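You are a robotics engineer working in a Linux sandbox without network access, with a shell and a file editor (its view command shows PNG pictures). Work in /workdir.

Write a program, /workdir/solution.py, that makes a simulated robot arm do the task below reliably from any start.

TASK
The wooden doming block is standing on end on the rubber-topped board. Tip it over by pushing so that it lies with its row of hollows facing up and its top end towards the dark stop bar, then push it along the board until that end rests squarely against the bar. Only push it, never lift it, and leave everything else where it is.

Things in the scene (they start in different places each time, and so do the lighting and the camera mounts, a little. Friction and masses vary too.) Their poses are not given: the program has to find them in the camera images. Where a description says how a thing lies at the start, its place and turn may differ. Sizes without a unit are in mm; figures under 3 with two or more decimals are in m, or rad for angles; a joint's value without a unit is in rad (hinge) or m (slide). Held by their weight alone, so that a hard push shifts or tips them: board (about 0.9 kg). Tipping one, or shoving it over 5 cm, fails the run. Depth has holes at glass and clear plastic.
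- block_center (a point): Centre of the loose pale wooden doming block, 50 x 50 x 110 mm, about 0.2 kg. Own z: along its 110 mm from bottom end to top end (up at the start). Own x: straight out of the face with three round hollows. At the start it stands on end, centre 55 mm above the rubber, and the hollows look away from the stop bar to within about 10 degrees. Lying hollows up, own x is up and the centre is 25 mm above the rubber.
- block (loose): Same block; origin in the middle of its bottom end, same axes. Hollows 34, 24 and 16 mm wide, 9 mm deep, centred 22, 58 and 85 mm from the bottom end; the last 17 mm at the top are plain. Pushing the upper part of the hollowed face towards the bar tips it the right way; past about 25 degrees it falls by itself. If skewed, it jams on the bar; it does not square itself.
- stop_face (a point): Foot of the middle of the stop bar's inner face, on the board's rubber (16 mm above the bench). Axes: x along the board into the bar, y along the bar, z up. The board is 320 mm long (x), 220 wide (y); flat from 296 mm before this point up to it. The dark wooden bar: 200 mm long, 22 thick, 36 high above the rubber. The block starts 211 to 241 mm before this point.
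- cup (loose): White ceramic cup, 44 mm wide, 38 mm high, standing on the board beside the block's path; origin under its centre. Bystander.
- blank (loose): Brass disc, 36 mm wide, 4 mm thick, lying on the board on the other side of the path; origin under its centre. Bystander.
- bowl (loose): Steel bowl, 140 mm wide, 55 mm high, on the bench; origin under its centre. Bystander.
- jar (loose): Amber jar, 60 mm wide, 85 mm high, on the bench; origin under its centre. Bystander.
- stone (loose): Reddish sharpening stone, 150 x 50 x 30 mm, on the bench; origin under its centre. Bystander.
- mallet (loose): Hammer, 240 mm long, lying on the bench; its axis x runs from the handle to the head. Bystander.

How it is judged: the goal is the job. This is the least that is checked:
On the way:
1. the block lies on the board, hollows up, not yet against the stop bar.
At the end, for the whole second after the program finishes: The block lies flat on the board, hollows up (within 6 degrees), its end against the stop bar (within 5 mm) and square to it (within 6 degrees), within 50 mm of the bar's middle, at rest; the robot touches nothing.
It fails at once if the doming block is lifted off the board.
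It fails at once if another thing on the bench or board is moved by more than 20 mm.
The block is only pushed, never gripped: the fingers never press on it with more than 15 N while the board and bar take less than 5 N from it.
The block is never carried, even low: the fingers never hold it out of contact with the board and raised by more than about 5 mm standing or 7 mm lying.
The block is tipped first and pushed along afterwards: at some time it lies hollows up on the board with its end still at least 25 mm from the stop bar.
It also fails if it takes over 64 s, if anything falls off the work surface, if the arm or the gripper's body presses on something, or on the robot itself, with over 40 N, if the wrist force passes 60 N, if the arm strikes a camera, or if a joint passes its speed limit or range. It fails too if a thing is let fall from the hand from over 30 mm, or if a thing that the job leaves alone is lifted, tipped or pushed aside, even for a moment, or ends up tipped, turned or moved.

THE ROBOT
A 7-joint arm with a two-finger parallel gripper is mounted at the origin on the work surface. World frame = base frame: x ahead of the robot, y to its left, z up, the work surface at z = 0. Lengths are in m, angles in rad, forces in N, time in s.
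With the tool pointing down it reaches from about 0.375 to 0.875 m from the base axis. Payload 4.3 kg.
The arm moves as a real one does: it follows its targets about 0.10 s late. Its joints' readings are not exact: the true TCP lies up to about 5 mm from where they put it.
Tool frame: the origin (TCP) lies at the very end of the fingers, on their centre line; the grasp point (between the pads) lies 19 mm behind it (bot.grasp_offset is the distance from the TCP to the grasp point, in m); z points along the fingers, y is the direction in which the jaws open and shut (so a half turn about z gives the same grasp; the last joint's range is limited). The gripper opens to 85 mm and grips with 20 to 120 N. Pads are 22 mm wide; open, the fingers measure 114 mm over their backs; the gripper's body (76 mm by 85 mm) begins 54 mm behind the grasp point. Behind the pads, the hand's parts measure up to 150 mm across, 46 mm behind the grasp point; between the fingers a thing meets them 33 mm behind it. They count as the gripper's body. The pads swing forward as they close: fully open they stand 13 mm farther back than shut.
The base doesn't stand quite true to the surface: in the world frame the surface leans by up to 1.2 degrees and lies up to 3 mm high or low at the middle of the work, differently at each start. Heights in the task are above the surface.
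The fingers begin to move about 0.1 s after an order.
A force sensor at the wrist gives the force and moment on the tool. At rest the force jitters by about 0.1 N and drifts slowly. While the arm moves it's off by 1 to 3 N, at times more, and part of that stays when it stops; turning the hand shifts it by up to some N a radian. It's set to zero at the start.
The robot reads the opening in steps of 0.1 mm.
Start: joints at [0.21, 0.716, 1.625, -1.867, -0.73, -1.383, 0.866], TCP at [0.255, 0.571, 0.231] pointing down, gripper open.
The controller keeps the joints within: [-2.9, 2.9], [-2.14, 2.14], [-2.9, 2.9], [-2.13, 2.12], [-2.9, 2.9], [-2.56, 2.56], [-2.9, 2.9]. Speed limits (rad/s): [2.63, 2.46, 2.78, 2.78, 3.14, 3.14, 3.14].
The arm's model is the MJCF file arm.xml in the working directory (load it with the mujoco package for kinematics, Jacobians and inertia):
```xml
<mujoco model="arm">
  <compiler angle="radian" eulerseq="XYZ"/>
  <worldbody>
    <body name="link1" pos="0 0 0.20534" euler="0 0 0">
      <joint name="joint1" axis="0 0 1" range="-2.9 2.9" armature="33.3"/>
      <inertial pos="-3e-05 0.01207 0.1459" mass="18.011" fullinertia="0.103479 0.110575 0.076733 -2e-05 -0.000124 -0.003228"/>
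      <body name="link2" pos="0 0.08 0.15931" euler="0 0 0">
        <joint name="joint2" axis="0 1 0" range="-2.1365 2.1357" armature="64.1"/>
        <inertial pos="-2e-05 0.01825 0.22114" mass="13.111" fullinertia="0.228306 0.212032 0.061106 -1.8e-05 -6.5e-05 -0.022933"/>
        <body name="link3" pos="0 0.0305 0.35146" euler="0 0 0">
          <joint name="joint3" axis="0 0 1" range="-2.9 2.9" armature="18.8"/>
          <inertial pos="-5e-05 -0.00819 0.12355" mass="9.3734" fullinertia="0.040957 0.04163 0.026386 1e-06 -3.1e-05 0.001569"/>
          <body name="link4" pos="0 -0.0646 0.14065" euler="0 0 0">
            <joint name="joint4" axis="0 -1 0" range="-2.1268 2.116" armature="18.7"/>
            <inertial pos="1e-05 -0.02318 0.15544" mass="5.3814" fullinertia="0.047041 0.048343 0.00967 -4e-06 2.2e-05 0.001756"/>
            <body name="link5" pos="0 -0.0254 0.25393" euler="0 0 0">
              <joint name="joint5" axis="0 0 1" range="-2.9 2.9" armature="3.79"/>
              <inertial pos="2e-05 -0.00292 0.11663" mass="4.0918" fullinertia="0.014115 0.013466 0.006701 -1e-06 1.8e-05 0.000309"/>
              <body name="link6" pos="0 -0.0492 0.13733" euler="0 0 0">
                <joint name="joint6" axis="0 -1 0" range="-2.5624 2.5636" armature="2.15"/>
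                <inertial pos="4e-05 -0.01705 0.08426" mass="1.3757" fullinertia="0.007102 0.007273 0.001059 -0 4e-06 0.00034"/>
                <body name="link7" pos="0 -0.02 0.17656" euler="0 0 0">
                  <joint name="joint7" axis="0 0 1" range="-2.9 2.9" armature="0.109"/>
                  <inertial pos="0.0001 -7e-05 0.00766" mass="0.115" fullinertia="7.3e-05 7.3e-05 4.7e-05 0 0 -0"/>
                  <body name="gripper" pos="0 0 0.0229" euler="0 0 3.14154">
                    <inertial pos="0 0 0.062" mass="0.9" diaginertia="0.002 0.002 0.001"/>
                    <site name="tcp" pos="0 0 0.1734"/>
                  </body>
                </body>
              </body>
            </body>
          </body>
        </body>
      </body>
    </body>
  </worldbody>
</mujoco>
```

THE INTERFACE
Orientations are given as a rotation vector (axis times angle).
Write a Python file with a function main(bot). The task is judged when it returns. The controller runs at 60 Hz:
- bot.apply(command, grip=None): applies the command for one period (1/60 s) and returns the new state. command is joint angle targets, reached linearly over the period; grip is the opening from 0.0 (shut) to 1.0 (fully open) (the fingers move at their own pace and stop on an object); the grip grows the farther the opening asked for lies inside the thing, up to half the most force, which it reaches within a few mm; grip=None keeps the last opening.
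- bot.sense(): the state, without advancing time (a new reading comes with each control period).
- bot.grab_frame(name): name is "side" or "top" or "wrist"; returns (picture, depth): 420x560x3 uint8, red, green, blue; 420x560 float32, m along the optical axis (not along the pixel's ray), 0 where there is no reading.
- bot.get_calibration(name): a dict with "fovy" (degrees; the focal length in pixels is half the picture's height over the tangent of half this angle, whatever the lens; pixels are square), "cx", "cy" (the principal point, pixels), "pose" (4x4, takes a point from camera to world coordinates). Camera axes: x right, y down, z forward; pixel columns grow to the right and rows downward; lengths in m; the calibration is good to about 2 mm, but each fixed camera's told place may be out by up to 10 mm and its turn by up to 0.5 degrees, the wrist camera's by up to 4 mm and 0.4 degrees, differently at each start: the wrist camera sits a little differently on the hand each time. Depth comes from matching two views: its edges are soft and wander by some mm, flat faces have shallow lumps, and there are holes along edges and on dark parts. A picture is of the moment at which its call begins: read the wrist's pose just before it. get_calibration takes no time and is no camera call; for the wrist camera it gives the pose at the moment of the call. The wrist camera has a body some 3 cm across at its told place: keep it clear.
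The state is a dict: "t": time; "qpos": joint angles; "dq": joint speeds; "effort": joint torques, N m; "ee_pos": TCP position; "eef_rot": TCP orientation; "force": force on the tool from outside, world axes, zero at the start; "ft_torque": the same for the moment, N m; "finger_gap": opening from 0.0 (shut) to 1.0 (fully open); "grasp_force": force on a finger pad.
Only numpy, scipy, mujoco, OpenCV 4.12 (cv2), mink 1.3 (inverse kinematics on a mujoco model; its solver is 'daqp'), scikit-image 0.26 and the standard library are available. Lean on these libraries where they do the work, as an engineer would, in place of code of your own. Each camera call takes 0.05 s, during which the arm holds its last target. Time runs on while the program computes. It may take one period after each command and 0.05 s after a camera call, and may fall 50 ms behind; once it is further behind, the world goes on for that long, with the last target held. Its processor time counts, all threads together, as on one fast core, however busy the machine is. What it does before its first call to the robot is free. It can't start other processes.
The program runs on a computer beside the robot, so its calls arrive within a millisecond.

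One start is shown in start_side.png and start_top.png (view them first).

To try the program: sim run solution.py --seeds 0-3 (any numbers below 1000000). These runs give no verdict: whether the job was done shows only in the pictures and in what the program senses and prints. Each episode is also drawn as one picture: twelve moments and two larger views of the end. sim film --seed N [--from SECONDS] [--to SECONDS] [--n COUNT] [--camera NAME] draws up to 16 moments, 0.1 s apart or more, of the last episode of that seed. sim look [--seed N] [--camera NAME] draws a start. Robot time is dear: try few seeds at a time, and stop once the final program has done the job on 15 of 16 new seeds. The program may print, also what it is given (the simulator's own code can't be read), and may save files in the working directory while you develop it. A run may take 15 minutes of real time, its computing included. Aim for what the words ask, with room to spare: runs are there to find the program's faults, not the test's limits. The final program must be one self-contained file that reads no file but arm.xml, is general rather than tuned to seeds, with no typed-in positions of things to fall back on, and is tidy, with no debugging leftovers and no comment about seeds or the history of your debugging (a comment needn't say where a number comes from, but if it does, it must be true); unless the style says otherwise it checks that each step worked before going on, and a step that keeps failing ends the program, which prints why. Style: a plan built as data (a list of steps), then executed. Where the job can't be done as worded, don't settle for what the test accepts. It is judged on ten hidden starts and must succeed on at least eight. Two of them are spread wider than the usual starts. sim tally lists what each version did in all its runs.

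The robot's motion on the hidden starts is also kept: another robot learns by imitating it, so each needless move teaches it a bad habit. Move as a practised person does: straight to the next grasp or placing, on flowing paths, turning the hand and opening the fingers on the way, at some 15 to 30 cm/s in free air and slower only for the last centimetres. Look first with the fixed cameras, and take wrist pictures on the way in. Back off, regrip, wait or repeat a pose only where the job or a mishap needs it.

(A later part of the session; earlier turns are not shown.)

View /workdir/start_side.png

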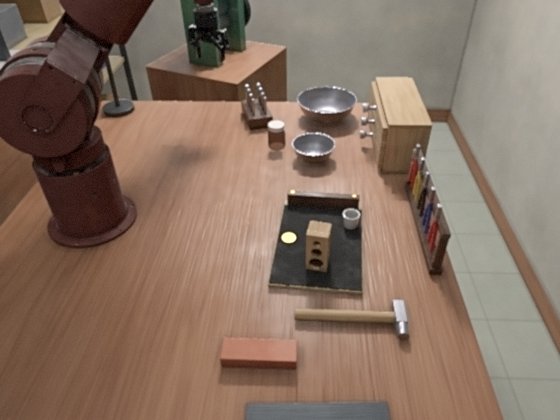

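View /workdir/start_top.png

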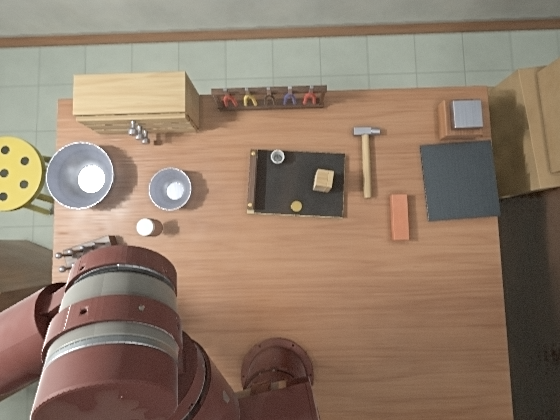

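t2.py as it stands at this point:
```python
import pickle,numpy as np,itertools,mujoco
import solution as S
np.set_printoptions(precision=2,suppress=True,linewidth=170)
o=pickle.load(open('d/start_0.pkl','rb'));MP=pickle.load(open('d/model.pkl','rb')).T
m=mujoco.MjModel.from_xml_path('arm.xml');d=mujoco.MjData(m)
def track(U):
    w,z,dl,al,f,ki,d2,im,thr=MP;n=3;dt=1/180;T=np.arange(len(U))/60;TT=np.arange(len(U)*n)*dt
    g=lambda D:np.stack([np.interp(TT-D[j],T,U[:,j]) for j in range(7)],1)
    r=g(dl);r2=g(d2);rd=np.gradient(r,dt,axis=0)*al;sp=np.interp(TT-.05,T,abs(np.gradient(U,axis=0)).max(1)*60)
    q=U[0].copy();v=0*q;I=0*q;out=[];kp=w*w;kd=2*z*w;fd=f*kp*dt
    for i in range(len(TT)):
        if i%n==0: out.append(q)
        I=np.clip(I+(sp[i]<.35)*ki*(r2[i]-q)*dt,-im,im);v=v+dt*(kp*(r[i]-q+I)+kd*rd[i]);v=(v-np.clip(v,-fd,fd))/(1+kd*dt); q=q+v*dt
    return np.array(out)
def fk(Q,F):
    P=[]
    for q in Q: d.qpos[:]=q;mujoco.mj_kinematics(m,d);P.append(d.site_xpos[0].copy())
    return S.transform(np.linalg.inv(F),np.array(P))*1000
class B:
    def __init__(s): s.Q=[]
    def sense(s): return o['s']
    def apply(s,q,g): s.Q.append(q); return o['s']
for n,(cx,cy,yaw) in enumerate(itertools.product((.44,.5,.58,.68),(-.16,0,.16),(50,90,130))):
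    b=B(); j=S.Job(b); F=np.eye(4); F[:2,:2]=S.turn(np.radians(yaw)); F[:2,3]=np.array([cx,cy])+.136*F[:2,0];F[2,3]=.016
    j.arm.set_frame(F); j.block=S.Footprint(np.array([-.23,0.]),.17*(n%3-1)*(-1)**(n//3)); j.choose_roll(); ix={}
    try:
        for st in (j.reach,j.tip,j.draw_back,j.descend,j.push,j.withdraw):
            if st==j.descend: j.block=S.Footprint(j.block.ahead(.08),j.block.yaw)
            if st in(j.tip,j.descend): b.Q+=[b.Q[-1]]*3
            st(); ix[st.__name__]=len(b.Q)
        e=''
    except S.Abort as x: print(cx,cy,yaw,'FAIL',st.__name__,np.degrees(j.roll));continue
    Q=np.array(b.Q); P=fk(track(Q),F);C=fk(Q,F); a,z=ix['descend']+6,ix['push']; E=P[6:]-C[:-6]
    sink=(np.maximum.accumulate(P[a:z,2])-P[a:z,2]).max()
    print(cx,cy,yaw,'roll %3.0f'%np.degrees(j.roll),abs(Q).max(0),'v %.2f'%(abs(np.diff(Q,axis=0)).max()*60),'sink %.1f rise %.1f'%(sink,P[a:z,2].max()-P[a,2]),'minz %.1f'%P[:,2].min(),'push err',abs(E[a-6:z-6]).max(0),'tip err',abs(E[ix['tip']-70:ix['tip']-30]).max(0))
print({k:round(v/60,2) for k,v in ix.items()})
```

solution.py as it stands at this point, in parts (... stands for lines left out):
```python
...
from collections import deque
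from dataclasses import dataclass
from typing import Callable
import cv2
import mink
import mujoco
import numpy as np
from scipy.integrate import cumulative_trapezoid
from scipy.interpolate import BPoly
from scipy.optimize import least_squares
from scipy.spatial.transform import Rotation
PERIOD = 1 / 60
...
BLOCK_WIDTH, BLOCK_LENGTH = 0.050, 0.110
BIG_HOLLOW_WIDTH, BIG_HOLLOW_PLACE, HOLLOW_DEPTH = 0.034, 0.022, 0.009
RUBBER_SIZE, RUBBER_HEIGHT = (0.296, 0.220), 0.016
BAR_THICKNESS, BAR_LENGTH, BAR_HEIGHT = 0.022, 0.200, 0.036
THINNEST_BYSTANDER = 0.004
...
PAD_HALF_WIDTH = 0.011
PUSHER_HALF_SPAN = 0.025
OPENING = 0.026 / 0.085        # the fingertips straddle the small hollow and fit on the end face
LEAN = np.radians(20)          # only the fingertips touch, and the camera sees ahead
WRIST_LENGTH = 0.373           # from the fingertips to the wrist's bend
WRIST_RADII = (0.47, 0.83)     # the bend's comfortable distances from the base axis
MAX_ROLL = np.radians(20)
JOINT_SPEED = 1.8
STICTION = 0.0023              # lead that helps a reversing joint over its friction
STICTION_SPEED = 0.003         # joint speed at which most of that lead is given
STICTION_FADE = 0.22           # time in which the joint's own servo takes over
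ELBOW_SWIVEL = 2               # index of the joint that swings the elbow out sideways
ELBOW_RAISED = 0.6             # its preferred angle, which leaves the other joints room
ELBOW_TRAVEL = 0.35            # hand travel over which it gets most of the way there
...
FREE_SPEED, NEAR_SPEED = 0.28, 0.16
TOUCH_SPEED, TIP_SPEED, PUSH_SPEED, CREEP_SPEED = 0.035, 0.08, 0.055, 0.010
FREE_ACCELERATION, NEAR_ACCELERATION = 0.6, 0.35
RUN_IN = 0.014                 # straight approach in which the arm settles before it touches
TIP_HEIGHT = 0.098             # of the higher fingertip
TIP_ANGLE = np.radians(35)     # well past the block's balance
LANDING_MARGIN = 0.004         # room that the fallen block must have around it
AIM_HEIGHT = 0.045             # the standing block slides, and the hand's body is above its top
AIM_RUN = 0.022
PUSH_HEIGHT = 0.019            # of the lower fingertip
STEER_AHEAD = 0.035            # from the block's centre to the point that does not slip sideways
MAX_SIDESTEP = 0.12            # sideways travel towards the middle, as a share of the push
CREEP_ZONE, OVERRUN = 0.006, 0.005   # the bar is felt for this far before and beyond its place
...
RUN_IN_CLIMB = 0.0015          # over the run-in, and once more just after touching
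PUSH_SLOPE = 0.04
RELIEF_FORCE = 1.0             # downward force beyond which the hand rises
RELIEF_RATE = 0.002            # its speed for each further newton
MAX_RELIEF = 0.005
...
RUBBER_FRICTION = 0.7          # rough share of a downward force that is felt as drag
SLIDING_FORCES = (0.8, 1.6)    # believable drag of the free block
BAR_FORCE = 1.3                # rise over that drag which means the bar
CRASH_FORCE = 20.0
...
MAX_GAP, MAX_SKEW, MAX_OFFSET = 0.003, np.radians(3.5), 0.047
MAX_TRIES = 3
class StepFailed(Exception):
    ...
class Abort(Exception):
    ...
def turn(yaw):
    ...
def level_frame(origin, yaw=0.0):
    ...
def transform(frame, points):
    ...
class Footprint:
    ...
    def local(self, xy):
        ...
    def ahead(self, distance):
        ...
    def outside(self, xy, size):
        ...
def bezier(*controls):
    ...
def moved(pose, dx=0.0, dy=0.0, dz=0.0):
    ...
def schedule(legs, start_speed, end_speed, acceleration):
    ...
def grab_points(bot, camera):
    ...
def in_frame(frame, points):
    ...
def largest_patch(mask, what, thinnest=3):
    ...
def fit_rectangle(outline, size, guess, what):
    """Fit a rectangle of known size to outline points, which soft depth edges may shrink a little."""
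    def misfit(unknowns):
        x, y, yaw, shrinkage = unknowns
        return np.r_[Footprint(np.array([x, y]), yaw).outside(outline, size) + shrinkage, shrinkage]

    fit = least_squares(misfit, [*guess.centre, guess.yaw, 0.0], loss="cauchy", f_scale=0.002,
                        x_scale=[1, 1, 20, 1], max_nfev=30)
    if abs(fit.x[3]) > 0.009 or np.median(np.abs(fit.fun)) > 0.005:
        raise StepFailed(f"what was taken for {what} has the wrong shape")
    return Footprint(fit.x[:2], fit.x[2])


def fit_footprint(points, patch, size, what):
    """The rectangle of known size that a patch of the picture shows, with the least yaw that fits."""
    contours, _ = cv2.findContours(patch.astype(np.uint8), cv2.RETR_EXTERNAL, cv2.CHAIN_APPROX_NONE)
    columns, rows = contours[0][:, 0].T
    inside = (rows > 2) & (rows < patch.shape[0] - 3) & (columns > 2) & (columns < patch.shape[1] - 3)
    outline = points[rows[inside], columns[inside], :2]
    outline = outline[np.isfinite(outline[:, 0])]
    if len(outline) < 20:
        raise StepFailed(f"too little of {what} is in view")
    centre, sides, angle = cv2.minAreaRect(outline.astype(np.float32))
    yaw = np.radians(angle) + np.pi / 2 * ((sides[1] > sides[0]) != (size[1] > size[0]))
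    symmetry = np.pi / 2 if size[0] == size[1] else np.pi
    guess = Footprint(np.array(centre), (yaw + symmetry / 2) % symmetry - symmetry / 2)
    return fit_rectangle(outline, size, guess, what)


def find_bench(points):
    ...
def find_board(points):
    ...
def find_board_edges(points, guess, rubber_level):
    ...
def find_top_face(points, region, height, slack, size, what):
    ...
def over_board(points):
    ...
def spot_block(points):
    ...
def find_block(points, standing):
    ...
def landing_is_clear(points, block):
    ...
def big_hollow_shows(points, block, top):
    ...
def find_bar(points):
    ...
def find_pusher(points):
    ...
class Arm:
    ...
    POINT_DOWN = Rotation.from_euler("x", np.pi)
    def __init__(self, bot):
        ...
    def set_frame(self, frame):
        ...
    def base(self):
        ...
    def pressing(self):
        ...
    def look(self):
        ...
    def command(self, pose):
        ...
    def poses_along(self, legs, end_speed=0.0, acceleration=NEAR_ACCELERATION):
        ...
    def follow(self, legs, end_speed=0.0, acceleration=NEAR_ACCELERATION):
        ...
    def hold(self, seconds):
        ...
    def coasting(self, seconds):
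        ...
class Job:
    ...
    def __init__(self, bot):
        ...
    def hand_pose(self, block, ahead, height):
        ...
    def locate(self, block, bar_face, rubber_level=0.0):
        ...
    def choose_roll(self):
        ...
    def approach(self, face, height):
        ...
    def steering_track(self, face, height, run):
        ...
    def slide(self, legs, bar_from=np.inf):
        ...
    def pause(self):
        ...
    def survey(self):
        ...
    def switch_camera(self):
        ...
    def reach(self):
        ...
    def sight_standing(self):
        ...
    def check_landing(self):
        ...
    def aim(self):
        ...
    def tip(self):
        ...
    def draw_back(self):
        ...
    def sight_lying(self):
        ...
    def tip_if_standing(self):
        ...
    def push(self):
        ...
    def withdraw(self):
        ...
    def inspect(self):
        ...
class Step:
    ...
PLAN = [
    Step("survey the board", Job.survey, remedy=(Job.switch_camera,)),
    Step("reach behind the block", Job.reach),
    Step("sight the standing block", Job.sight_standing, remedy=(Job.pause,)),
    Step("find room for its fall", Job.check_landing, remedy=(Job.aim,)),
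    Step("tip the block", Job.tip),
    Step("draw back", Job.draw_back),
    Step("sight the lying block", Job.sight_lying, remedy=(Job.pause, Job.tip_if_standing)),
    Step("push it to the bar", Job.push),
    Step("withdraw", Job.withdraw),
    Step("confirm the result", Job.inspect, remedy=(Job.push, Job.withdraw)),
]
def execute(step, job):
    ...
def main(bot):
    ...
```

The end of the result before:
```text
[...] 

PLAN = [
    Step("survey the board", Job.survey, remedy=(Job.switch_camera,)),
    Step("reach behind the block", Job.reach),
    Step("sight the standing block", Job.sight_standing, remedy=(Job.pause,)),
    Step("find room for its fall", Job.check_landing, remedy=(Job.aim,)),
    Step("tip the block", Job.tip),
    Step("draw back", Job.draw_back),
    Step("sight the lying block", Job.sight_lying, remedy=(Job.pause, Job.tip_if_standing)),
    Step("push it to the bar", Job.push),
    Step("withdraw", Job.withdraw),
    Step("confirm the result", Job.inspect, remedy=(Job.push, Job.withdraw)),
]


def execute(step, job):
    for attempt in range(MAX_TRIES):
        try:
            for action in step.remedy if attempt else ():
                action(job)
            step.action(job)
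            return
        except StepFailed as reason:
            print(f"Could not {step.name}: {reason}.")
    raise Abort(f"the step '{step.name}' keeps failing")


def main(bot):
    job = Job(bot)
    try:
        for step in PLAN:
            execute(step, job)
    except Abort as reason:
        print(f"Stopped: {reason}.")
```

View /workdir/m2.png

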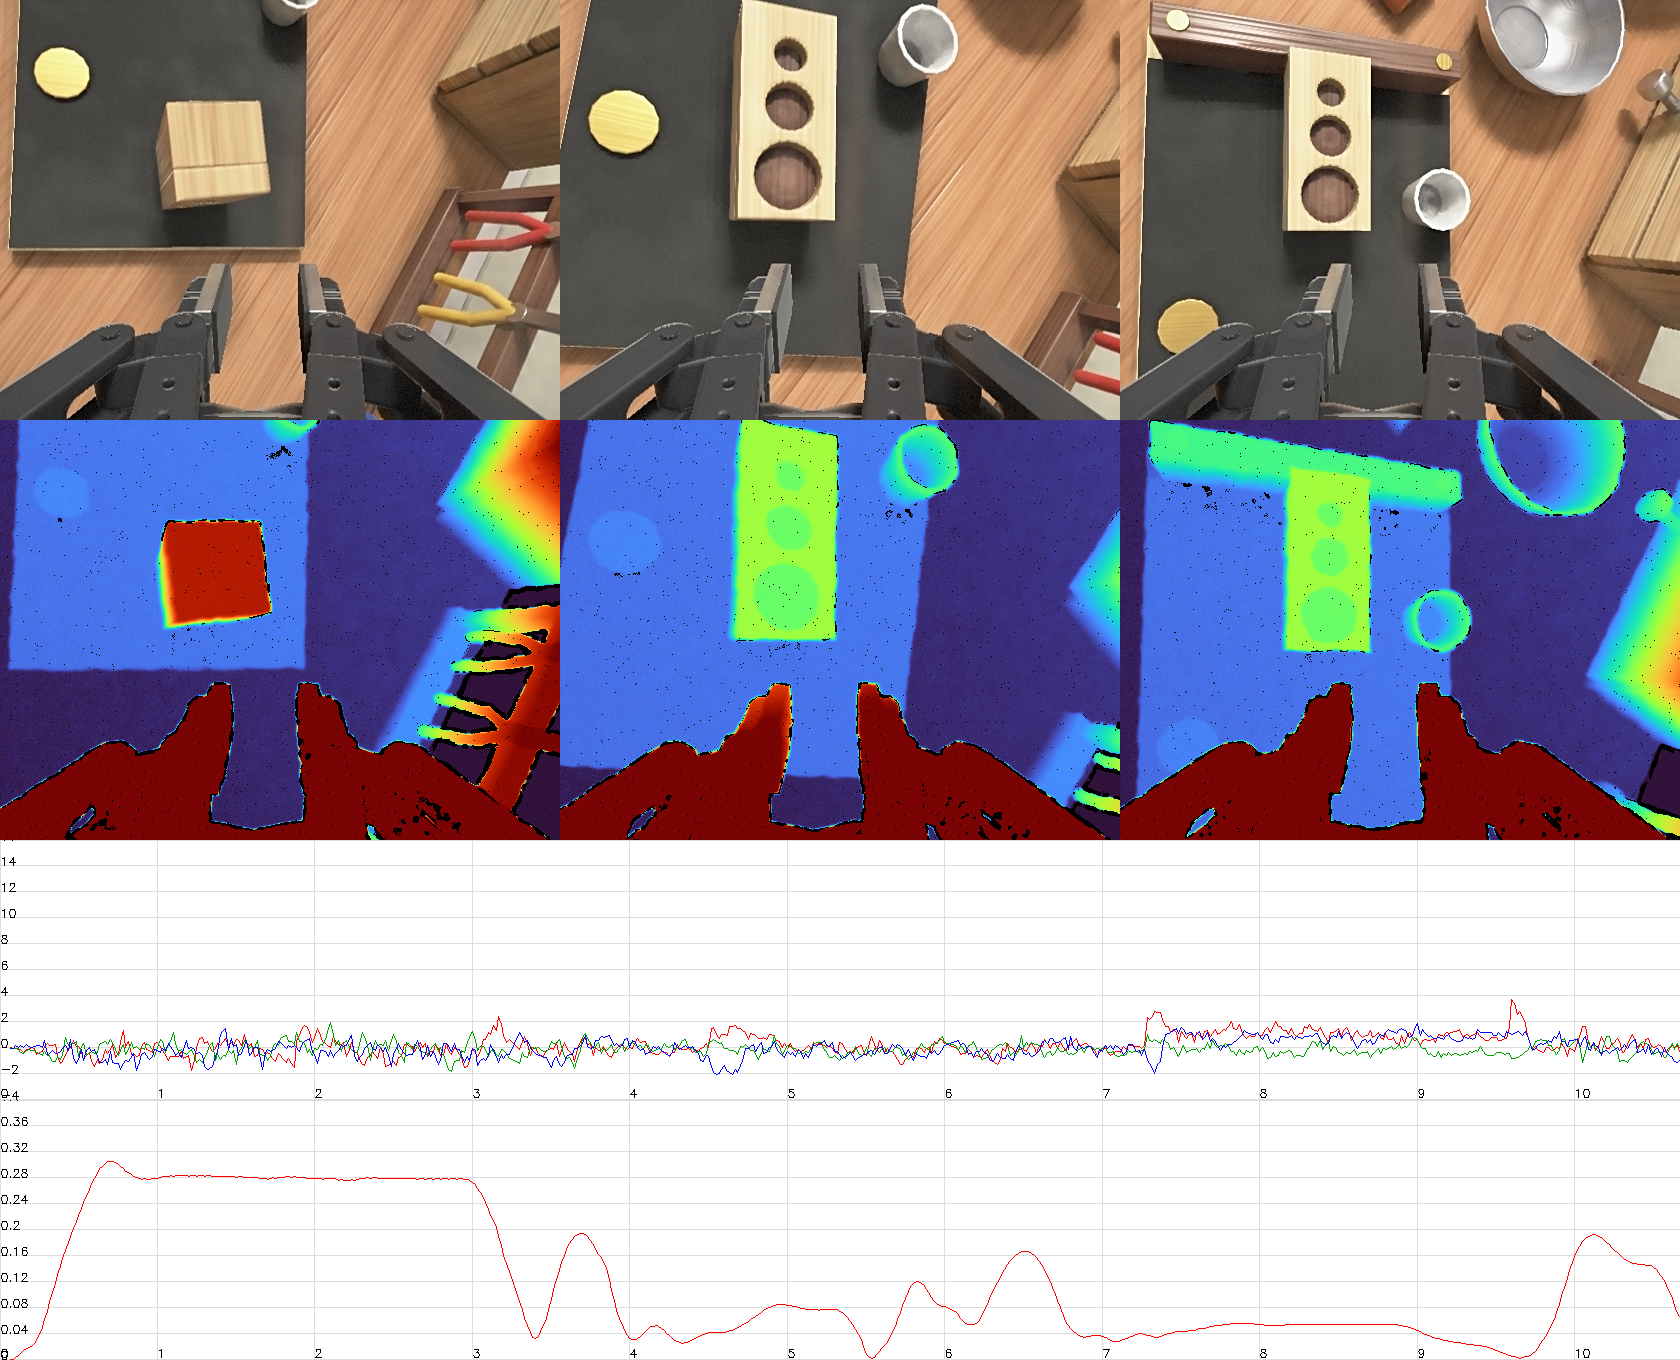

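```bash
cd /workdir; cat > t9.py <<'E'
import pickle,numpy as np,glob
import solution as S
np.set_printoptions(precision=1,suppress=True)
def sv(P):
    try:
        be=S.find_bench(P);F=be@S.find_board(S.in_frame(be,P));b=S.spot_block(S.in_frame(F,P));return F,b
    except S.StepFailed as e: return None,e
class B:
    def __init__(s,c,im,d): s.c=c;s.f=(im,d)
    def get_calibration(s,n): return s.c
    def grab_frame(s,n): return s.f
for f in sorted(glob.glob('d/start_*')):
    o=pickle.load(open(f,'rb'))
    for n in('top','side'):
        F,b=sv(S.grab_points(B(*o[n]),n));print(n,b if F is None else (F[:3,3]*1e3,np.degrees(np.arctan2(F[1,0],F[0,0])).round(1),b.centre*1e3))
for f in sorted(glob.glob('d/run_*'))[4:16]:
    o=pickle.load(open(f,'rb'));P=S.grab_points(B(*o['fr'][0][2:]),'top');F,b=sv(P);Q=S.in_frame(F,P);r=[]
    for rad in(.06,.1,.13):
        P2=P.copy();P2[np.hypot(Q[...,0]-.02,Q[...,1]-.11)<rad]=np.nan;G,e=sv(P2)
        r.append(str(e) if G is None else np.r_[(np.linalg.inv(F)@G)[:2,3]*1e3,np.degrees((np.linalg.inv(F)@G)[1,0])])
    print(*r)
E
python t9.py; sed -i 's/j.descend,//; s/if st==j.descend/if st==j.push/; s/(j.tip,j.descend)/(j.tip,j.push)/; s/ix\[.descend.\]+6/ix["draw_back"]+85/' t2.py; sed -i 's/for st in (j.reach,j.tip,j.draw_back,j.push/for st in (j.reach,j.tip,j.draw_back,j.push/; s/if st in(j.tip,j.push): b.Q.*//' t2.py; python t2.py | grep -c roll; python t2.py | grep FAIL; awk 'length>120' solution.py
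```

```text
top (array([556.3,  46.3,  20.8]), np.float64(95.8), array([-233. ,   -1.5]))
side (array([561.7,  51.7,   3.3]), np.float64(95.7), array([-232.3,   -1.1]))
top (array([655.1,  75.6,  20.6]), np.float64(62.5), array([-221.1,    5.1]))
side what was taken for the board has the wrong shape
top (array([560.9, 149.3,  18.2]), np.float64(121.3), array([-226.8,    0.6]))
side (array([575.1, 128.3,   9.7]), np.float64(121.5), array([-227.1,    2.5]))
[-0.3  1.   0.2] [-1.   1.7  0.4] [-1.   0.7  0.2]
[-0.  -0.1 -0. ] [-0.4 -1.4 -0.3] [-0.9 -2.  -0.4]
[ 0.  0. -0.] [-0.  -0.2 -0.1] [ 0.6 -0.9 -0.2]
[-0.1 -0.4 -0.1] what was taken for the board has the wrong shape what was taken for the board has the wrong shape
[-0.2 -0.9 -0.3] what was taken for the board has the wrong shape what was taken for the board has the wrong shape
[-0.1 -0.4 -0.1] [-1.2 -1.1 -0.2] [-1.3 -0.7 -0.1]
[-0.2 -1.2 -0.3] [-0.4 -0.6 -0.1] [-0.3 -3.1 -0.7]
[-1.   1.1  0.3] [-1.1  0.1  0.1] [-1.3 -0.2 -0. ]
[0.1 0.2 0. ] [0.2 0.4 0.1] [-0.3  1.5  0.4]
[-0.3  1.1  0.3] [ 0.  -0.3 -0. ] [ 0.3 -0.3 -0.1]
what was taken for the board has the wrong shape what was taken for the board has the wrong shape what was taken for the board has the wrong shape
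[-0.1 -0.4 -0.1] [-1.2 -1.1 -0.2] [-1.3 -0.7 -0.1]
36
```

```bash
cd /workdir; cat > t10.py <<'E'
import pickle,numpy as np,glob,cv2
import solution as S
exec(open('t9.py').read().split("for f in sorted")[0])
ims=[]
_ls=S.least_squares
def ls(*a,**k):
    r=_ls(*a,**k);print('   ',np.round(a[1],3).tolist(),np.round(r.x,4).tolist(),np.median(abs(r.fun)).round(4),r.nfev);return r
S.least_squares=ls
def show(P):
    be=S.find_bench(P);h=S.in_frame(be,P)[...,2];p=S.largest_patch(abs(h-.016)<.008,'',7)
    im=cv2.applyColorMap(np.clip(np.nan_to_num(h+.01)/.06*255,0,255).astype('u1'),cv2.COLORMAP_TURBO)
    cv2.drawContours(im,cv2.findContours(p.astype('u1'),0,1)[0],-1,(255,255,255));v,u=np.argwhere(p).mean(0).astype(int)
    ims.append(cv2.resize(im[v-80:v+80,u-80:u+80],None,fx=3,fy=3,interpolation=0));print(sv(P)[1])
o=pickle.load(open('d/start_1.pkl','rb'));show(S.grab_points(B(*o['side']),''))
R=sorted(glob.glob('d/run_*'))
for i,rad in((7,.1),(14,0),(14,.06)):
    o=pickle.load(open(R[i],'rb'));P=S.grab_points(B(*o['fr'][0][2:]),'top');Q=S.in_frame(o['ev'][0][2],P);P[np.hypot(Q[...,0]-.02,Q[...,1]-.11)<rad]=np.nan;show(P)
cv2.imwrite('m.png',np.hstack(ims))
E
python t10.py
```

View /workdir/m.png

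```text
    [0.59, -0.045, 1.075, 0.0] [0.5903, -0.0487, 1.0839, 0.0022] 0.0057 10
what was taken for the board has the wrong shape
    [0.589, 0.006, 0.999, 0.0] [0.5891, 0.008, 0.9908, 0.0029] 0.0056 12
what was taken for the board has the wrong shape
    [0.635, -0.144, 1.194, 0.0] [0.6323, -0.1406, 1.2049, 0.0053] 0.0042 16
Footprint(centre=array([-0.2, -0. ]), yaw=0.0)
    [0.634, -0.143, 1.225, 0.0] [0.6314, -0.1412, 1.2062, 0.0061] 0.0062 10
what was taken for the board has the wrong shape
```

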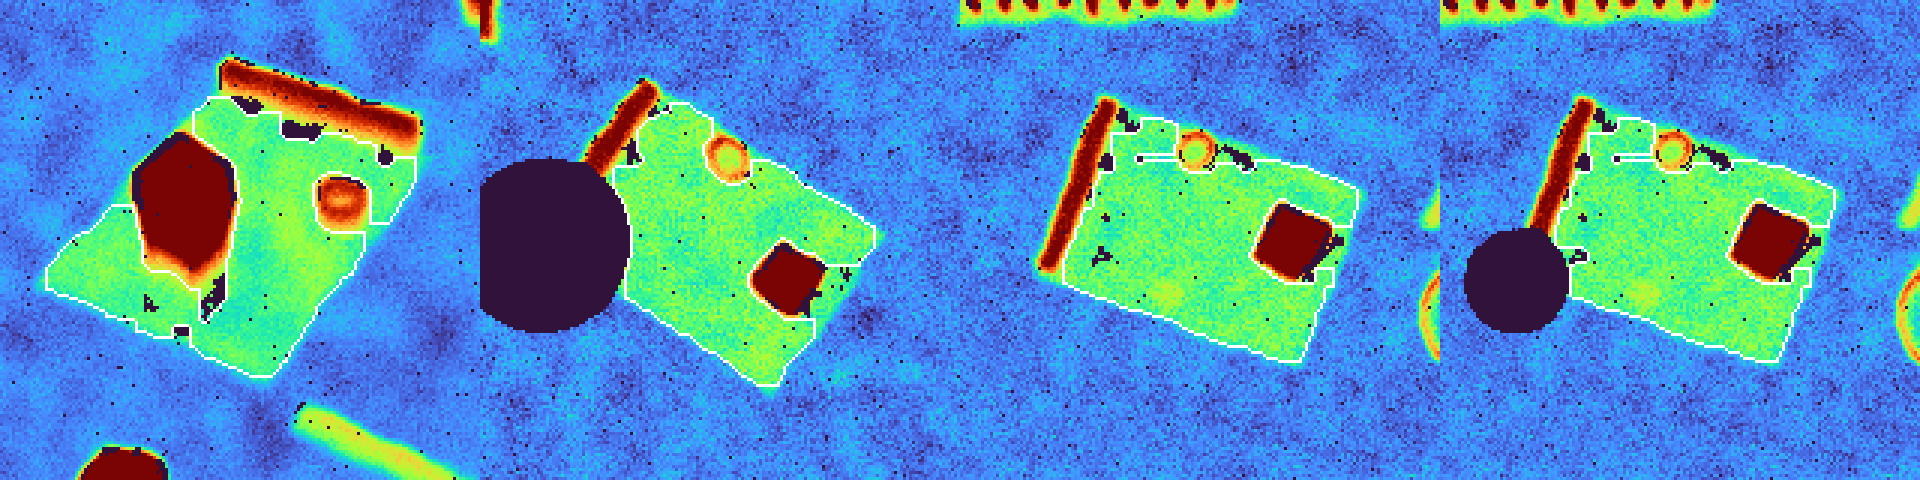

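```bash
cd /workdir; python - <<'E'
s=open('solution.py').read()
def rep(a,b):
    global s
    assert s.count(a)==1,a
    s=s.replace(a,b)
rep("""    outline = outline[np.isfinite(outline[:, 0])]
""","""    outline = outline[np.isfinite(outline[:, 0])].astype(np.float32)
""")
rep("""    centre, sides, angle = cv2.minAreaRect(outline.astype(np.float32))
""","""    # Whatever hides part of the face cuts a notch in its outline, so leave the notches out.
    hull = cv2.convexHull(outline)
    outline = outline[[cv2.pointPolygonTest(hull, point, True) < 0.006 for point in outline.tolist()]]
    centre, sides, angle = cv2.minAreaRect(hull)
""")
rep("abs(fit.x[3]) > 0.009 or","abs(fit.x[3]) > 0.005 + 0.04 * min(size) or")
open('solution.py','w').write(s)
E
python t9.py; cat > t11.py <<'E'
import pickle,numpy as np,glob,collections,time
import solution as S
st_=collections.defaultdict(list);_ls=S.least_squares;_fr=S.fit_rectangle;cur=[0]
def ls(*a,**k):
    r=_ls(*a,**k);st_[cur[0]].append([r.x[3]*1e3,np.median(abs(r.fun))*1e3,r.nfev]);return r
def fr(o,s,g,w): cur[0]=w;return _fr(o,s,g,w)
S.least_squares=ls;S.fit_rectangle=fr;TT=[]
for f in sorted(glob.glob('d/run_*'))[1:]:
    o=pickle.load(open(f,'rb'));ts=np.array([s['t'] for _,s in o['log']])
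    class B:
        def sense(s): return st
        def get_calibration(s,n): return c
        def grab_frame(s,n): return im,d
    st=o['log'][0][1];j=S.Job(B());n,t,c,im,d=o['fr'][0];j.survey()
    W=o['fr'][1:]
    if len(W)!=3: W=[W[0],None,W[-1]]
    for w,fn in zip(W,(j.sight_standing,j.sight_lying,j.inspect)):
        if w is None: continue
        n,t,c,im,d=w;st=o['log'][np.argmin(abs(ts-t))][1];t0=time.process_time();fn();TT.append(time.process_time()-t0)
for k,v in st_.items(): print(k,np.min(v,0).round(1),np.max(v,0).round(1))
print(max(TT),np.median(TT))
E
python t11.py
```

```text
top (array([556.5,  46.3,  20.8]), np.float64(95.8), array([-233. ,   -1.3]))
side (array([561.5,  51.7,   3.3]), np.float64(95.7), array([-232.3,   -0.9]))
top (array([656.1,  75.1,  20.6]), np.float64(62.4), array([-221. ,    5.6]))
side (array([655.6,  76.5,  17.6]), np.float64(61.7), array([-217. ,    3.5]))
top (array([561.5, 149.6,  18.2]), np.float64(121.1), array([-226.7,    0.8]))
side (array([576.4, 129.1,   9.7]), np.float64(121.3), array([-227.1,    3. ]))
[-0.4  0.4  0.1] [-0.9  1.2  0.3] [-0.8 -0.3  0. ]
[-0.2 -0.9 -0.3] [-0.3 -2.2 -0.6] [-0.3 -2.8 -0.7]
[ 0.  -0.3 -0.1] [ 0.2 -0.4 -0.2] [ 0.8 -0.9 -0.3]
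[-0.  -0.5 -0.1] [-0.  -1.5 -0.4] [-0.5 -2.6 -0.7]
[-0.1 -0.9 -0.2] [-0.  -2.1 -0.5] [ 1.  -2.3 -0.6]
[-0.1 -0.6 -0.1] [-1.  -1.7 -0.3] [-1.1 -1.  -0.2]
[-0.1 -1.2 -0.3] [-0.4 -0.2 -0.1] [-0.2 -2.9 -0.6]
[-1.1  0.7  0.2] [-1.3  0.   0. ] [-1.3 -0.4 -0.1]
[ 0.3 -1.4 -0.4] [ 0.6 -1.2 -0.3] [0.3 0.3 0. ]
[-0.4  1.7  0.5] [-0.1  0.2  0.1] [0.  0.7 0.2]
[0.1 0.3 0.1] [ 0.3 -1.1 -0.3] [ 1.2 -2.1 -0.4]
[-0.1 -0.6 -0.1] [-1.  -1.7 -0.3] [-1.1 -1.  -0.2]
The block is against the bar: gap -0.6 mm, skew 1.1 deg, -6 mm off the middle.
The block is against the bar: gap -0.7 mm, skew 1.0 deg, 0 mm off the middle.
The block is against the bar: gap -1.3 mm, skew 1.0 deg, 9 mm off the middle.
The block is against the bar: gap -1.1 mm, skew 0.0 deg, -3 mm off the middle.
The block is against the bar: gap -1.3 mm, skew 0.1 deg, 4 mm off the middle.
The block is against the bar: gap -1.0 mm, skew 0.0 deg, -2 mm off the middle.
The block is against the bar: gap -1.4 mm, skew 0.3 deg, -5 mm off the middle.
The block is against the bar: gap -1.2 mm, skew 0.7 deg, -3 mm off the middle.
The block is against the bar: gap -0.6 mm, skew 0.2 deg, 5 mm off the middle.
The block is against the bar: gap -1.1 mm, skew 0.0 deg, -2 mm off the middle.
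The block is against the bar: gap -0.9 mm, skew 0.4 deg, -1 mm off the middle.
The block is against the bar: gap -0.9 mm, skew 0.6 deg, 0 mm off the middle.
The block is against the bar: gap -0.4 mm, skew 0.3 deg, -13 mm off the middle.
The block is against the bar: gap -1.4 mm, skew -0.1 deg, -24 mm off the middle.
The block is against the bar: gap -0.4 mm, skew 0.1 deg, 2 mm off the middle.
The block is against the bar: gap -0.9 mm, skew 0.4 deg, -0 mm off the middle.
The block is against the bar: gap -1.5 mm, skew 0.1 deg, -11 mm off the middle.
The block is against the bar: gap -0.7 mm, skew 0.3 deg, 0 mm off the middle.
The block is against the bar: gap -1.4 mm, skew 0.2 deg, -1 mm off the middle.
the board [0.8 1.3 6. ] [ 3.6  1.8 10. ]
the standing block [0.4 0.3 5. ] [1.2 0.4 7. ]
the board's edges [-1.3  0.8  6. ] [-0.7  1.1 11. ]
the lying block [0.  0.3 4. ] [0.9 0.6 6. ]
the stop bar [0.4 0.4 5. ] [0.8 0.6 7. ]
0.04426646499999998 0.028138574999999832
```

```bash
cd /workdir; sim run solution.py --seeds 5000-5007 > f1.txt; grep -v "printed\|drawn" f1.txt | sed 's/(forces.*limit)//'
```

```text
seed 5000: ran (12.78 s)
  peaks : {'wrist_N': 3.85, 'joint_speed': 0.25}
    The block is against the bar: gap -1.5 mm, skew -0.2 deg, -11 mm off the middle.
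seed 5001: ran (11.91 s, 0.06 s of it while the program computed)
  peaks : {'wrist_N': 3.55, 'joint_speed': 0.34}
    The block is against the bar: gap -1.2 mm, skew -0.2 deg, -3 mm off the middle.
seed 5002: ran (12.18 s)
  peaks : {'wrist_N': 3.88, 'joint_speed': 0.3}
    The block is against the bar: gap -1.1 mm, skew -0.1 deg, -5 mm off the middle.
seed 5003: ran (12.28 s)
  peaks : {'wrist_N': 2.83, 'joint_speed': 0.3}
    The block is against the bar: gap -1.8 mm, skew -0.1 deg, -1 mm off the middle.
seed 5004: ran (12.8 s)
  peaks : {'wrist_N': 3.52, 'joint_speed': 0.34}
    The block is against the bar: gap -1.2 mm, skew 0.1 deg, -0 mm off the middle.
seed 5005: ran (12.02 s)
  peaks : {'wrist_N': 3.36, 'joint_speed': 0.34}
    The block is against the bar: gap -0.7 mm, skew 0.1 deg, -8 mm off the middle.
seed 5006: ran (12.77 s)
  peaks : {'wrist_N': 3.2, 'joint_speed': 0.32}
    The block is against the bar: gap -1.7 mm, skew -0.1 deg, -2 mm off the middle.
seed 5007: ran (12.98 s)
  peaks : {'wrist_N': 2.74, 'joint_speed': 0.31}
    The block is against the bar: gap -1.3 mm, skew 0.1 deg, 1 mm off the middle.
8 run
```

```bash
cd /workdir; sim run solution.py --seeds 5008-5015 > f2.txt; grep -v "printed\|drawn" f2.txt | sed 's/(forces.*limit)//'; python - <<'E'
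import cv2,numpy as np,re,subprocess
P=dict(re.findall(r'seed (\d+) drawn, picture: (\S+)',open('f1.txt').read()+open('f2.txt').read()));print(len(P))
T=[];U=[]
for s,p in sorted(P.items()):
    im=cv2.imread(p);w=cv2.resize(im[675:,:600],(440,330),interpolation=cv2.INTER_AREA);cv2.putText(w,s,(2,40),0,.7,(255,255,255),2);T.append(w)
    a,b=im[:225,:300],im[450:675,900:];U.append(cv2.resize(cv2.addWeighted(a,.5,b,.5,0)[30:215,90:270],None,fx=2.4,fy=2.0,interpolation=cv2.INTER_CUBIC))
for n,X in(('m',T),('m2',U)):
    while len(X)%4:X.append(0*X[0])
    cv2.imwrite(n+'.png',np.vstack([np.hstack(X[i:i+4]) for i in range(0,len(X),4)]))
E
sim tally | tail -8
```

View /workdir/m.png

View /workdir/m2.png

```text
seed 5008: ran (13.35 s)
  peaks : {'wrist_N': 3.25, 'joint_speed': 0.34}
    The block is against the bar: gap -1.5 mm, skew -0.7 deg, -6 mm off the middle.
seed 5009: ran (12.18 s)
  peaks : {'wrist_N': 4.19, 'joint_speed': 0.28}
    The block is against the bar: gap -1.1 mm, skew 0.4 deg, 0 mm off the middle.
seed 5010: ran (12.2 s)
  peaks : {'wrist_N': 3.25, 'joint_speed': 0.34}
    The block is against the bar: gap -1.3 mm, skew 0.2 deg, -1 mm off the middle.
seed 5011: ran (12.12 s)
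  peaks : {'wrist_N': 3.07, 'joint_speed': 0.27}
    The block is against the bar: gap -1.3 mm, skew 0.7 deg, -0 mm off the middle.
seed 5012: ran (12.33 s)
  peaks : {'wrist_N': 3.79, 'joint_speed': 0.32}
    The block is against the bar: gap -1.5 mm, skew -0.3 deg, -8 mm off the middle.
seed 5013: ran (12.3 s)
  peaks : {'wrist_N': 4.45, 'joint_speed': 0.35}
    The block is against the bar: gap -1.3 mm, skew 0.4 deg, -17 mm off the middle.
seed 5014: ran (12.68 s)
  peaks : {'wrist_N': 3.61, 'joint_speed': 0.31}
    The block is against the bar: gap -1.6 mm, skew -0.2 deg, -3 mm off the middle.
seed 5015: ran (12.25 s)
  peaks : {'wrist_N': 2.66, 'joint_speed': 0.32}
    The block is against the bar: gap -0.9 mm, skew -0.1 deg, -2 mm off the middle.
8 run
16
version 4, dev.py: 4 runs, on seeds 111-114; peak wrist force 7 N, highest fall 2 mm, largest shift of a thing to be left alone 1 mm
version 5, devf.py: 1 runs, on seeds 103; peak wrist force 6 N, highest fall 2 mm, largest shift of a thing to be left alone 6 mm
version 6, dev.py: 6 runs, on seeds 200-205; peak wrist force 13 N, highest fall 1 mm, largest shift of a thing to be left alone 4 mm
version 7, devf.py: 2 runs, on seeds 202-203; peak wrist force 4 N, highest fall 1 mm, largest shift of a thing to be left alone 1 mm
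version 8, devf.py: 1 runs, on seeds 205; peak wrist force 3 N, highest fall 2 mm, largest shift of a thing to be left alone 1 mm
version 9, devf.py: 1 runs, on seeds 118; peak wrist force 4 N, highest fall 1 mm, largest shift of a thing to be left alone 1 mm
version 10, devf.py: 1 runs, on seeds 126; peak wrist force 3 N, highest fall 2 mm, largest shift of a thing to be left alone 0 mm
version 11, solution.py as it stands: 16 runs, on seeds 5000-5015; peak wrist force 4 N, highest fall 2 mm, largest shift of a thing to be left alone 1 mm
```

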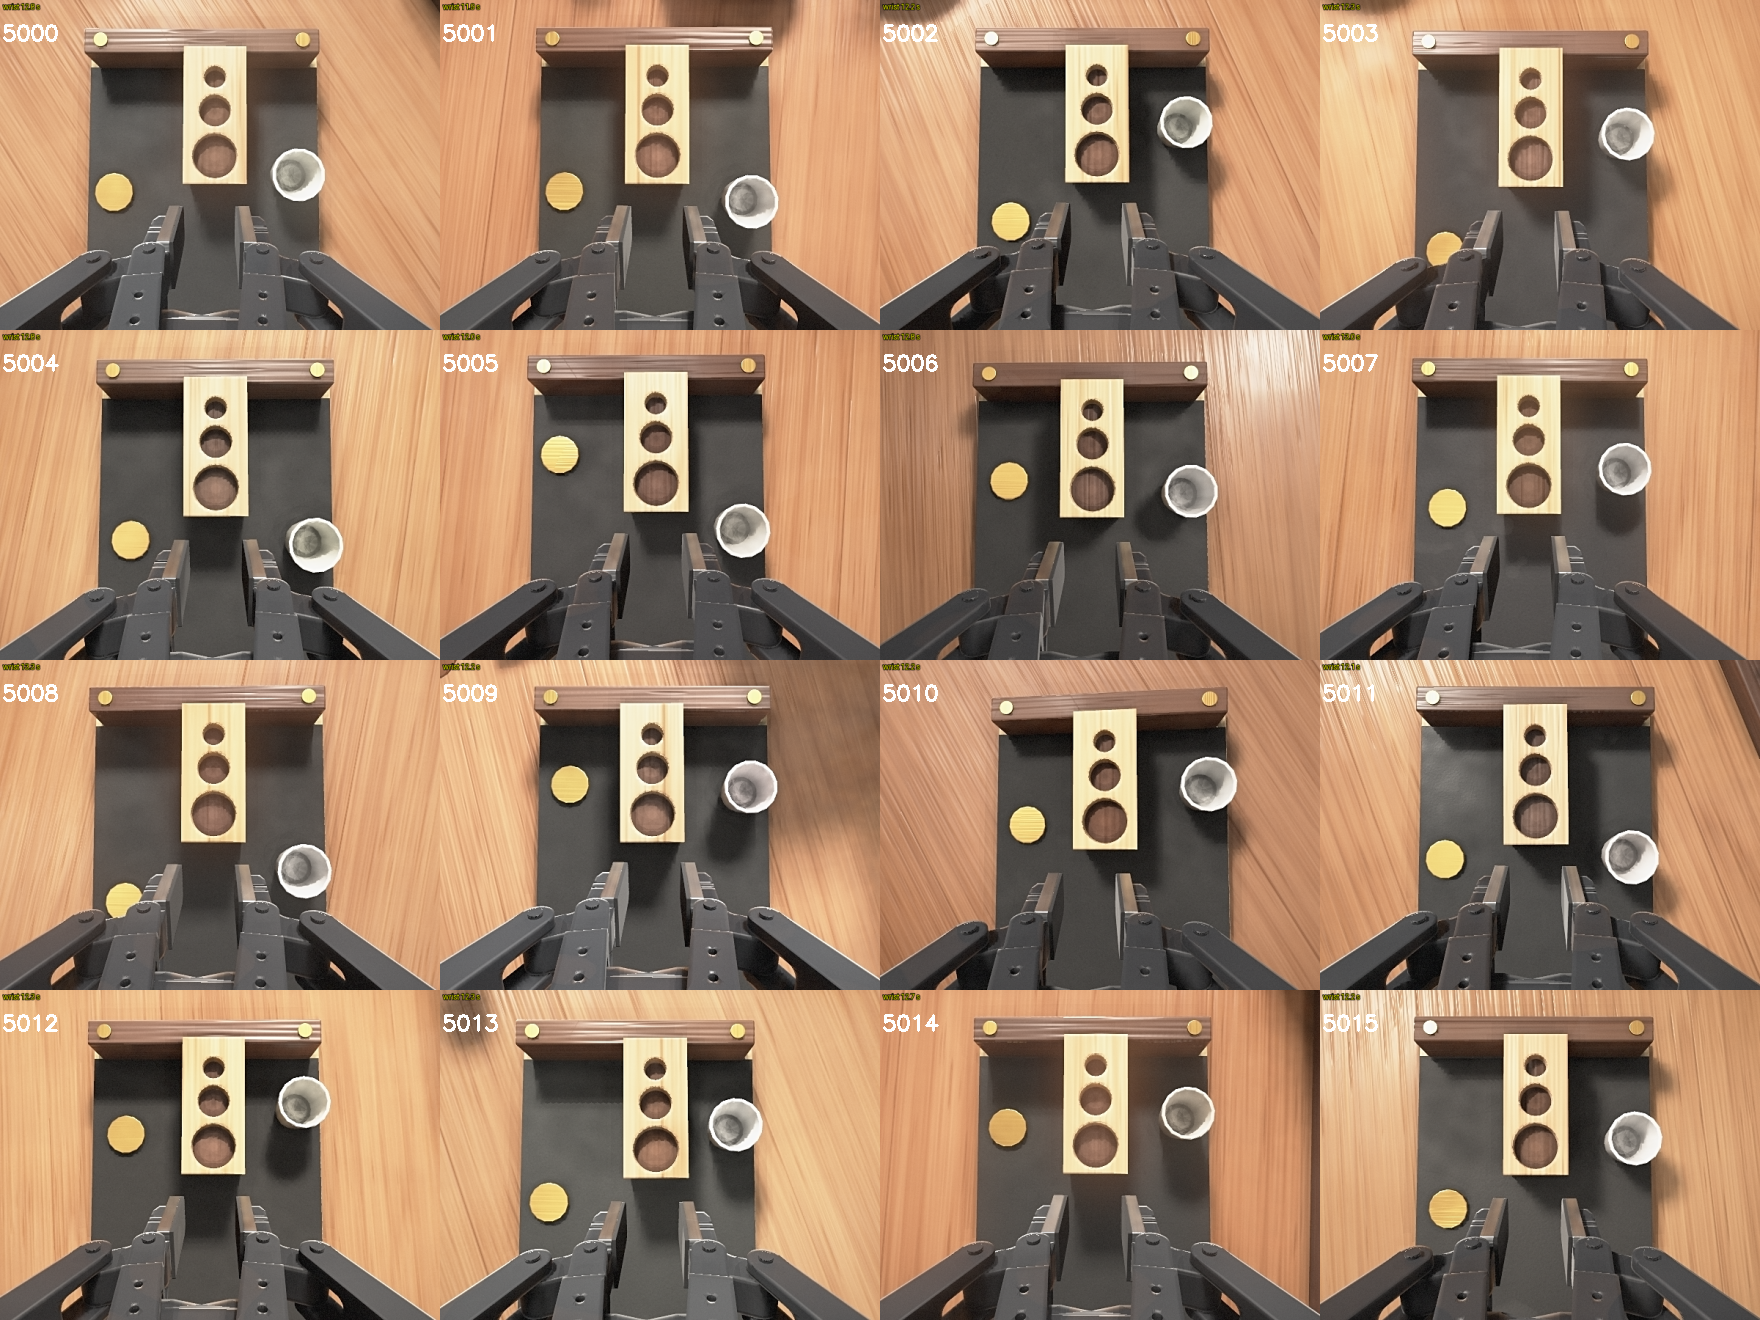

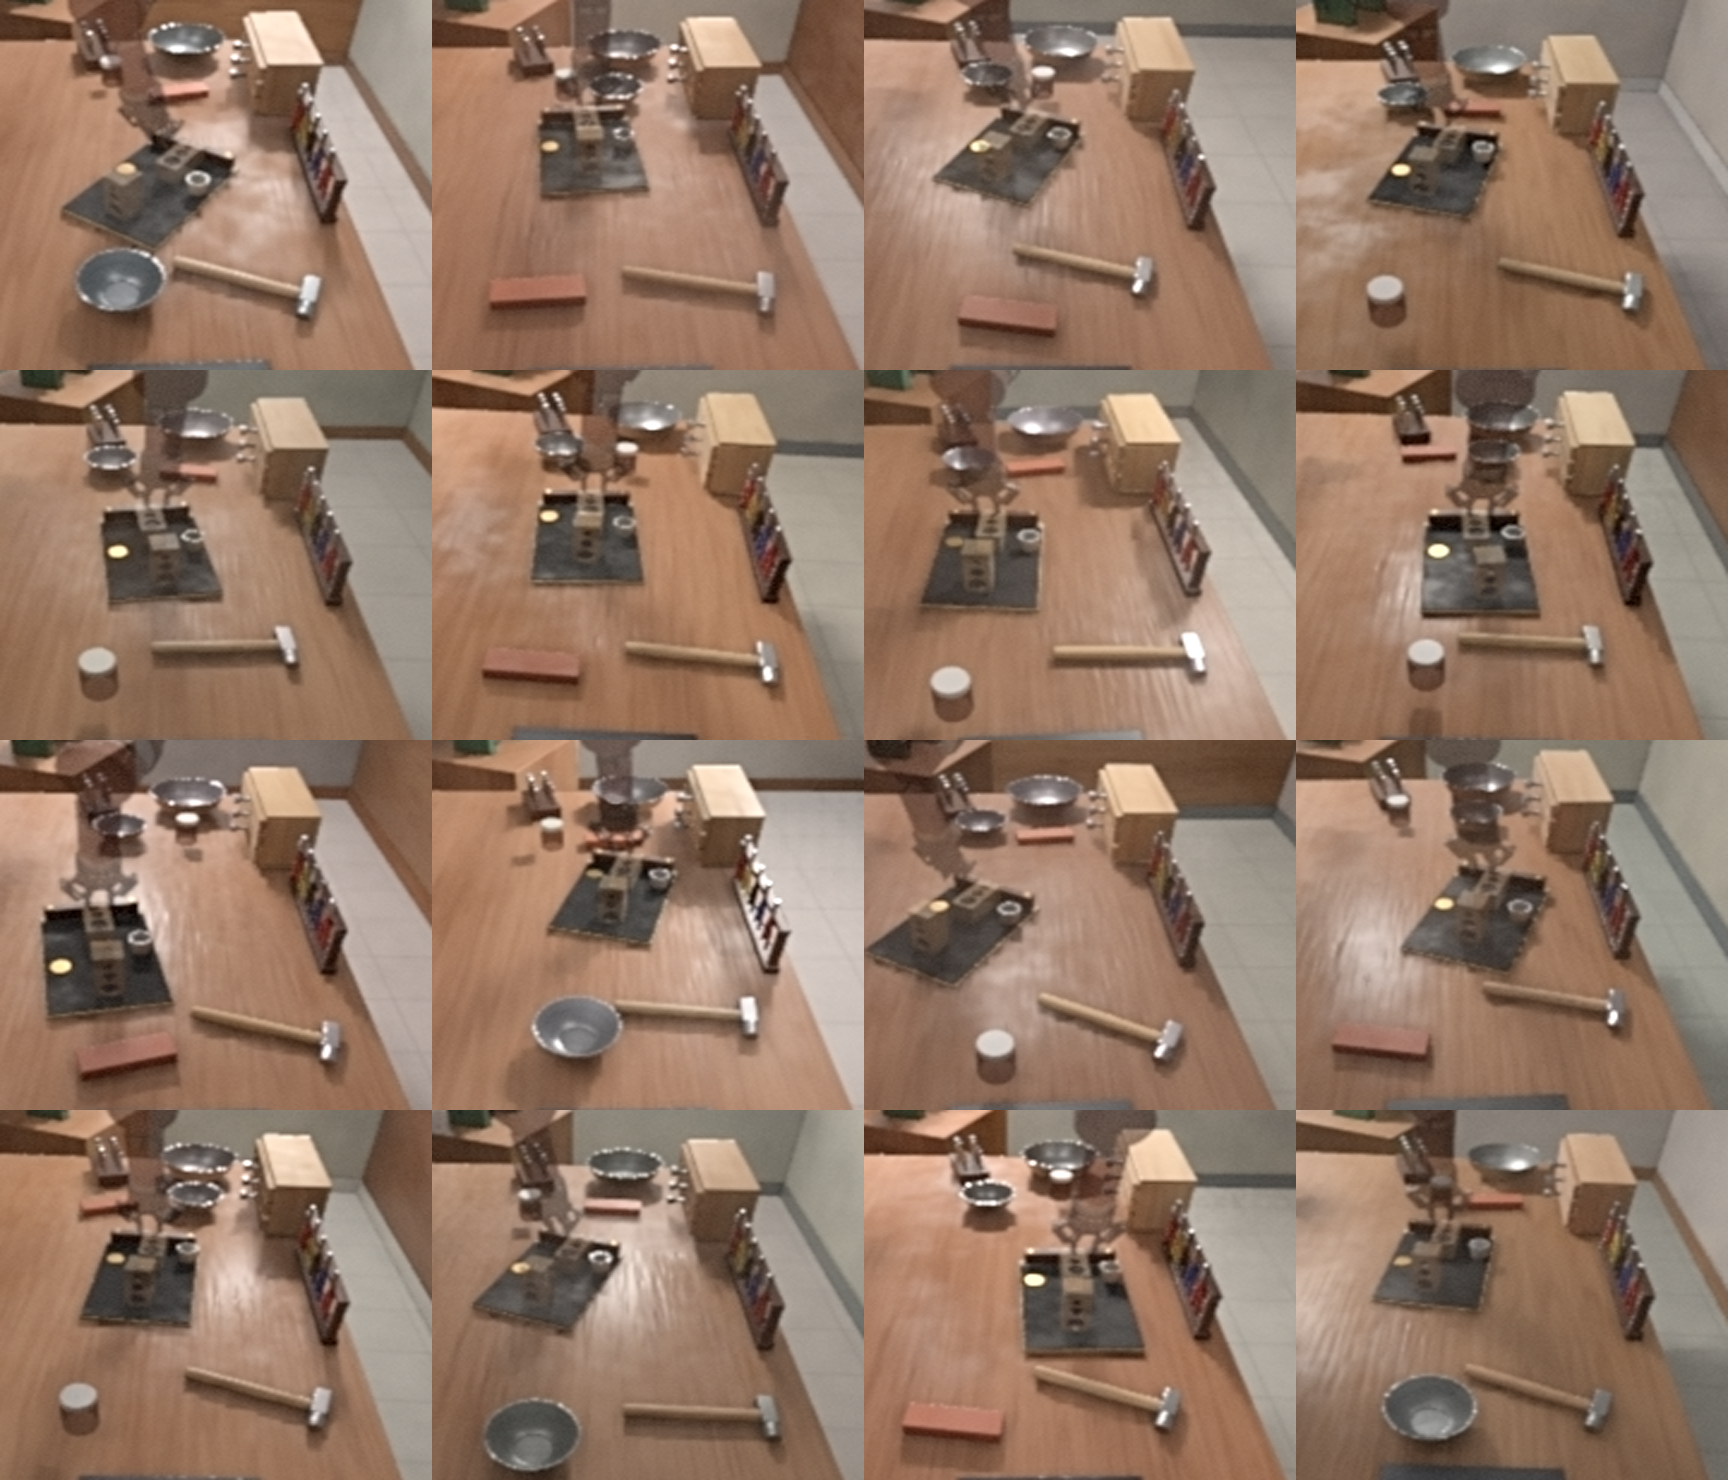

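```bash
cd /workdir; sim tally; mkdir -p scratch; mv cap.py v.py k.py t?.py t1?.py idn*.py an.py show.py dev*.py *.txt m.png m2.png d scratch/; rm -rf __pycache__; ls; grep -n -i "seed\|debug\|pickle\|open(" solution.py
```

```text
version 1, cap.py: 3 runs, on seeds 1-3; peak wrist force 0 N, highest fall 0 mm, largest shift of a thing to be left alone 0 mm
version 2, dev.py: 1 runs, on seeds 2; peak wrist force 10 N, highest fall 1 mm, largest shift of a thing to be left alone 1 mm
version 3, dev.py: 3 runs, on seeds 2,102,127; peak wrist force 8 N, highest fall 2 mm, largest shift of a thing to be left alone 1 mm
version 4, dev.py: 4 runs, on seeds 111-114; peak wrist force 7 N, highest fall 2 mm, largest shift of a thing to be left alone 1 mm
version 5, devf.py: 1 runs, on seeds 103; peak wrist force 6 N, highest fall 2 mm, largest shift of a thing to be left alone 6 mm
version 6, dev.py: 6 runs, on seeds 200-205; peak wrist force 13 N, highest fall 1 mm, largest shift of a thing to be left alone 4 mm
version 7, devf.py: 2 runs, on seeds 202-203; peak wrist force 4 N, highest fall 1 mm, largest shift of a thing to be left alone 1 mm
version 8, devf.py: 1 runs, on seeds 205; peak wrist force 3 N, highest fall 2 mm, largest shift of a thing to be left alone 1 mm
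version 9, devf.py: 1 runs, on seeds 118; peak wrist force 4 N, highest fall 1 mm, largest shift of a thing to be left alone 1 mm
version 10, devf.py: 1 runs, on seeds 126; peak wrist force 3 N, highest fall 2 mm, largest shift of a thing to be left alone 0 mm
version 11, solution.py as it stands: 16 runs, on seeds 5000-5015; peak wrist force 4 N, highest fall 2 mm, largest shift of a thing to be left alone 1 mm
arm.xml
pics
scratch
solution.py
start_side.png
start_top.png
```

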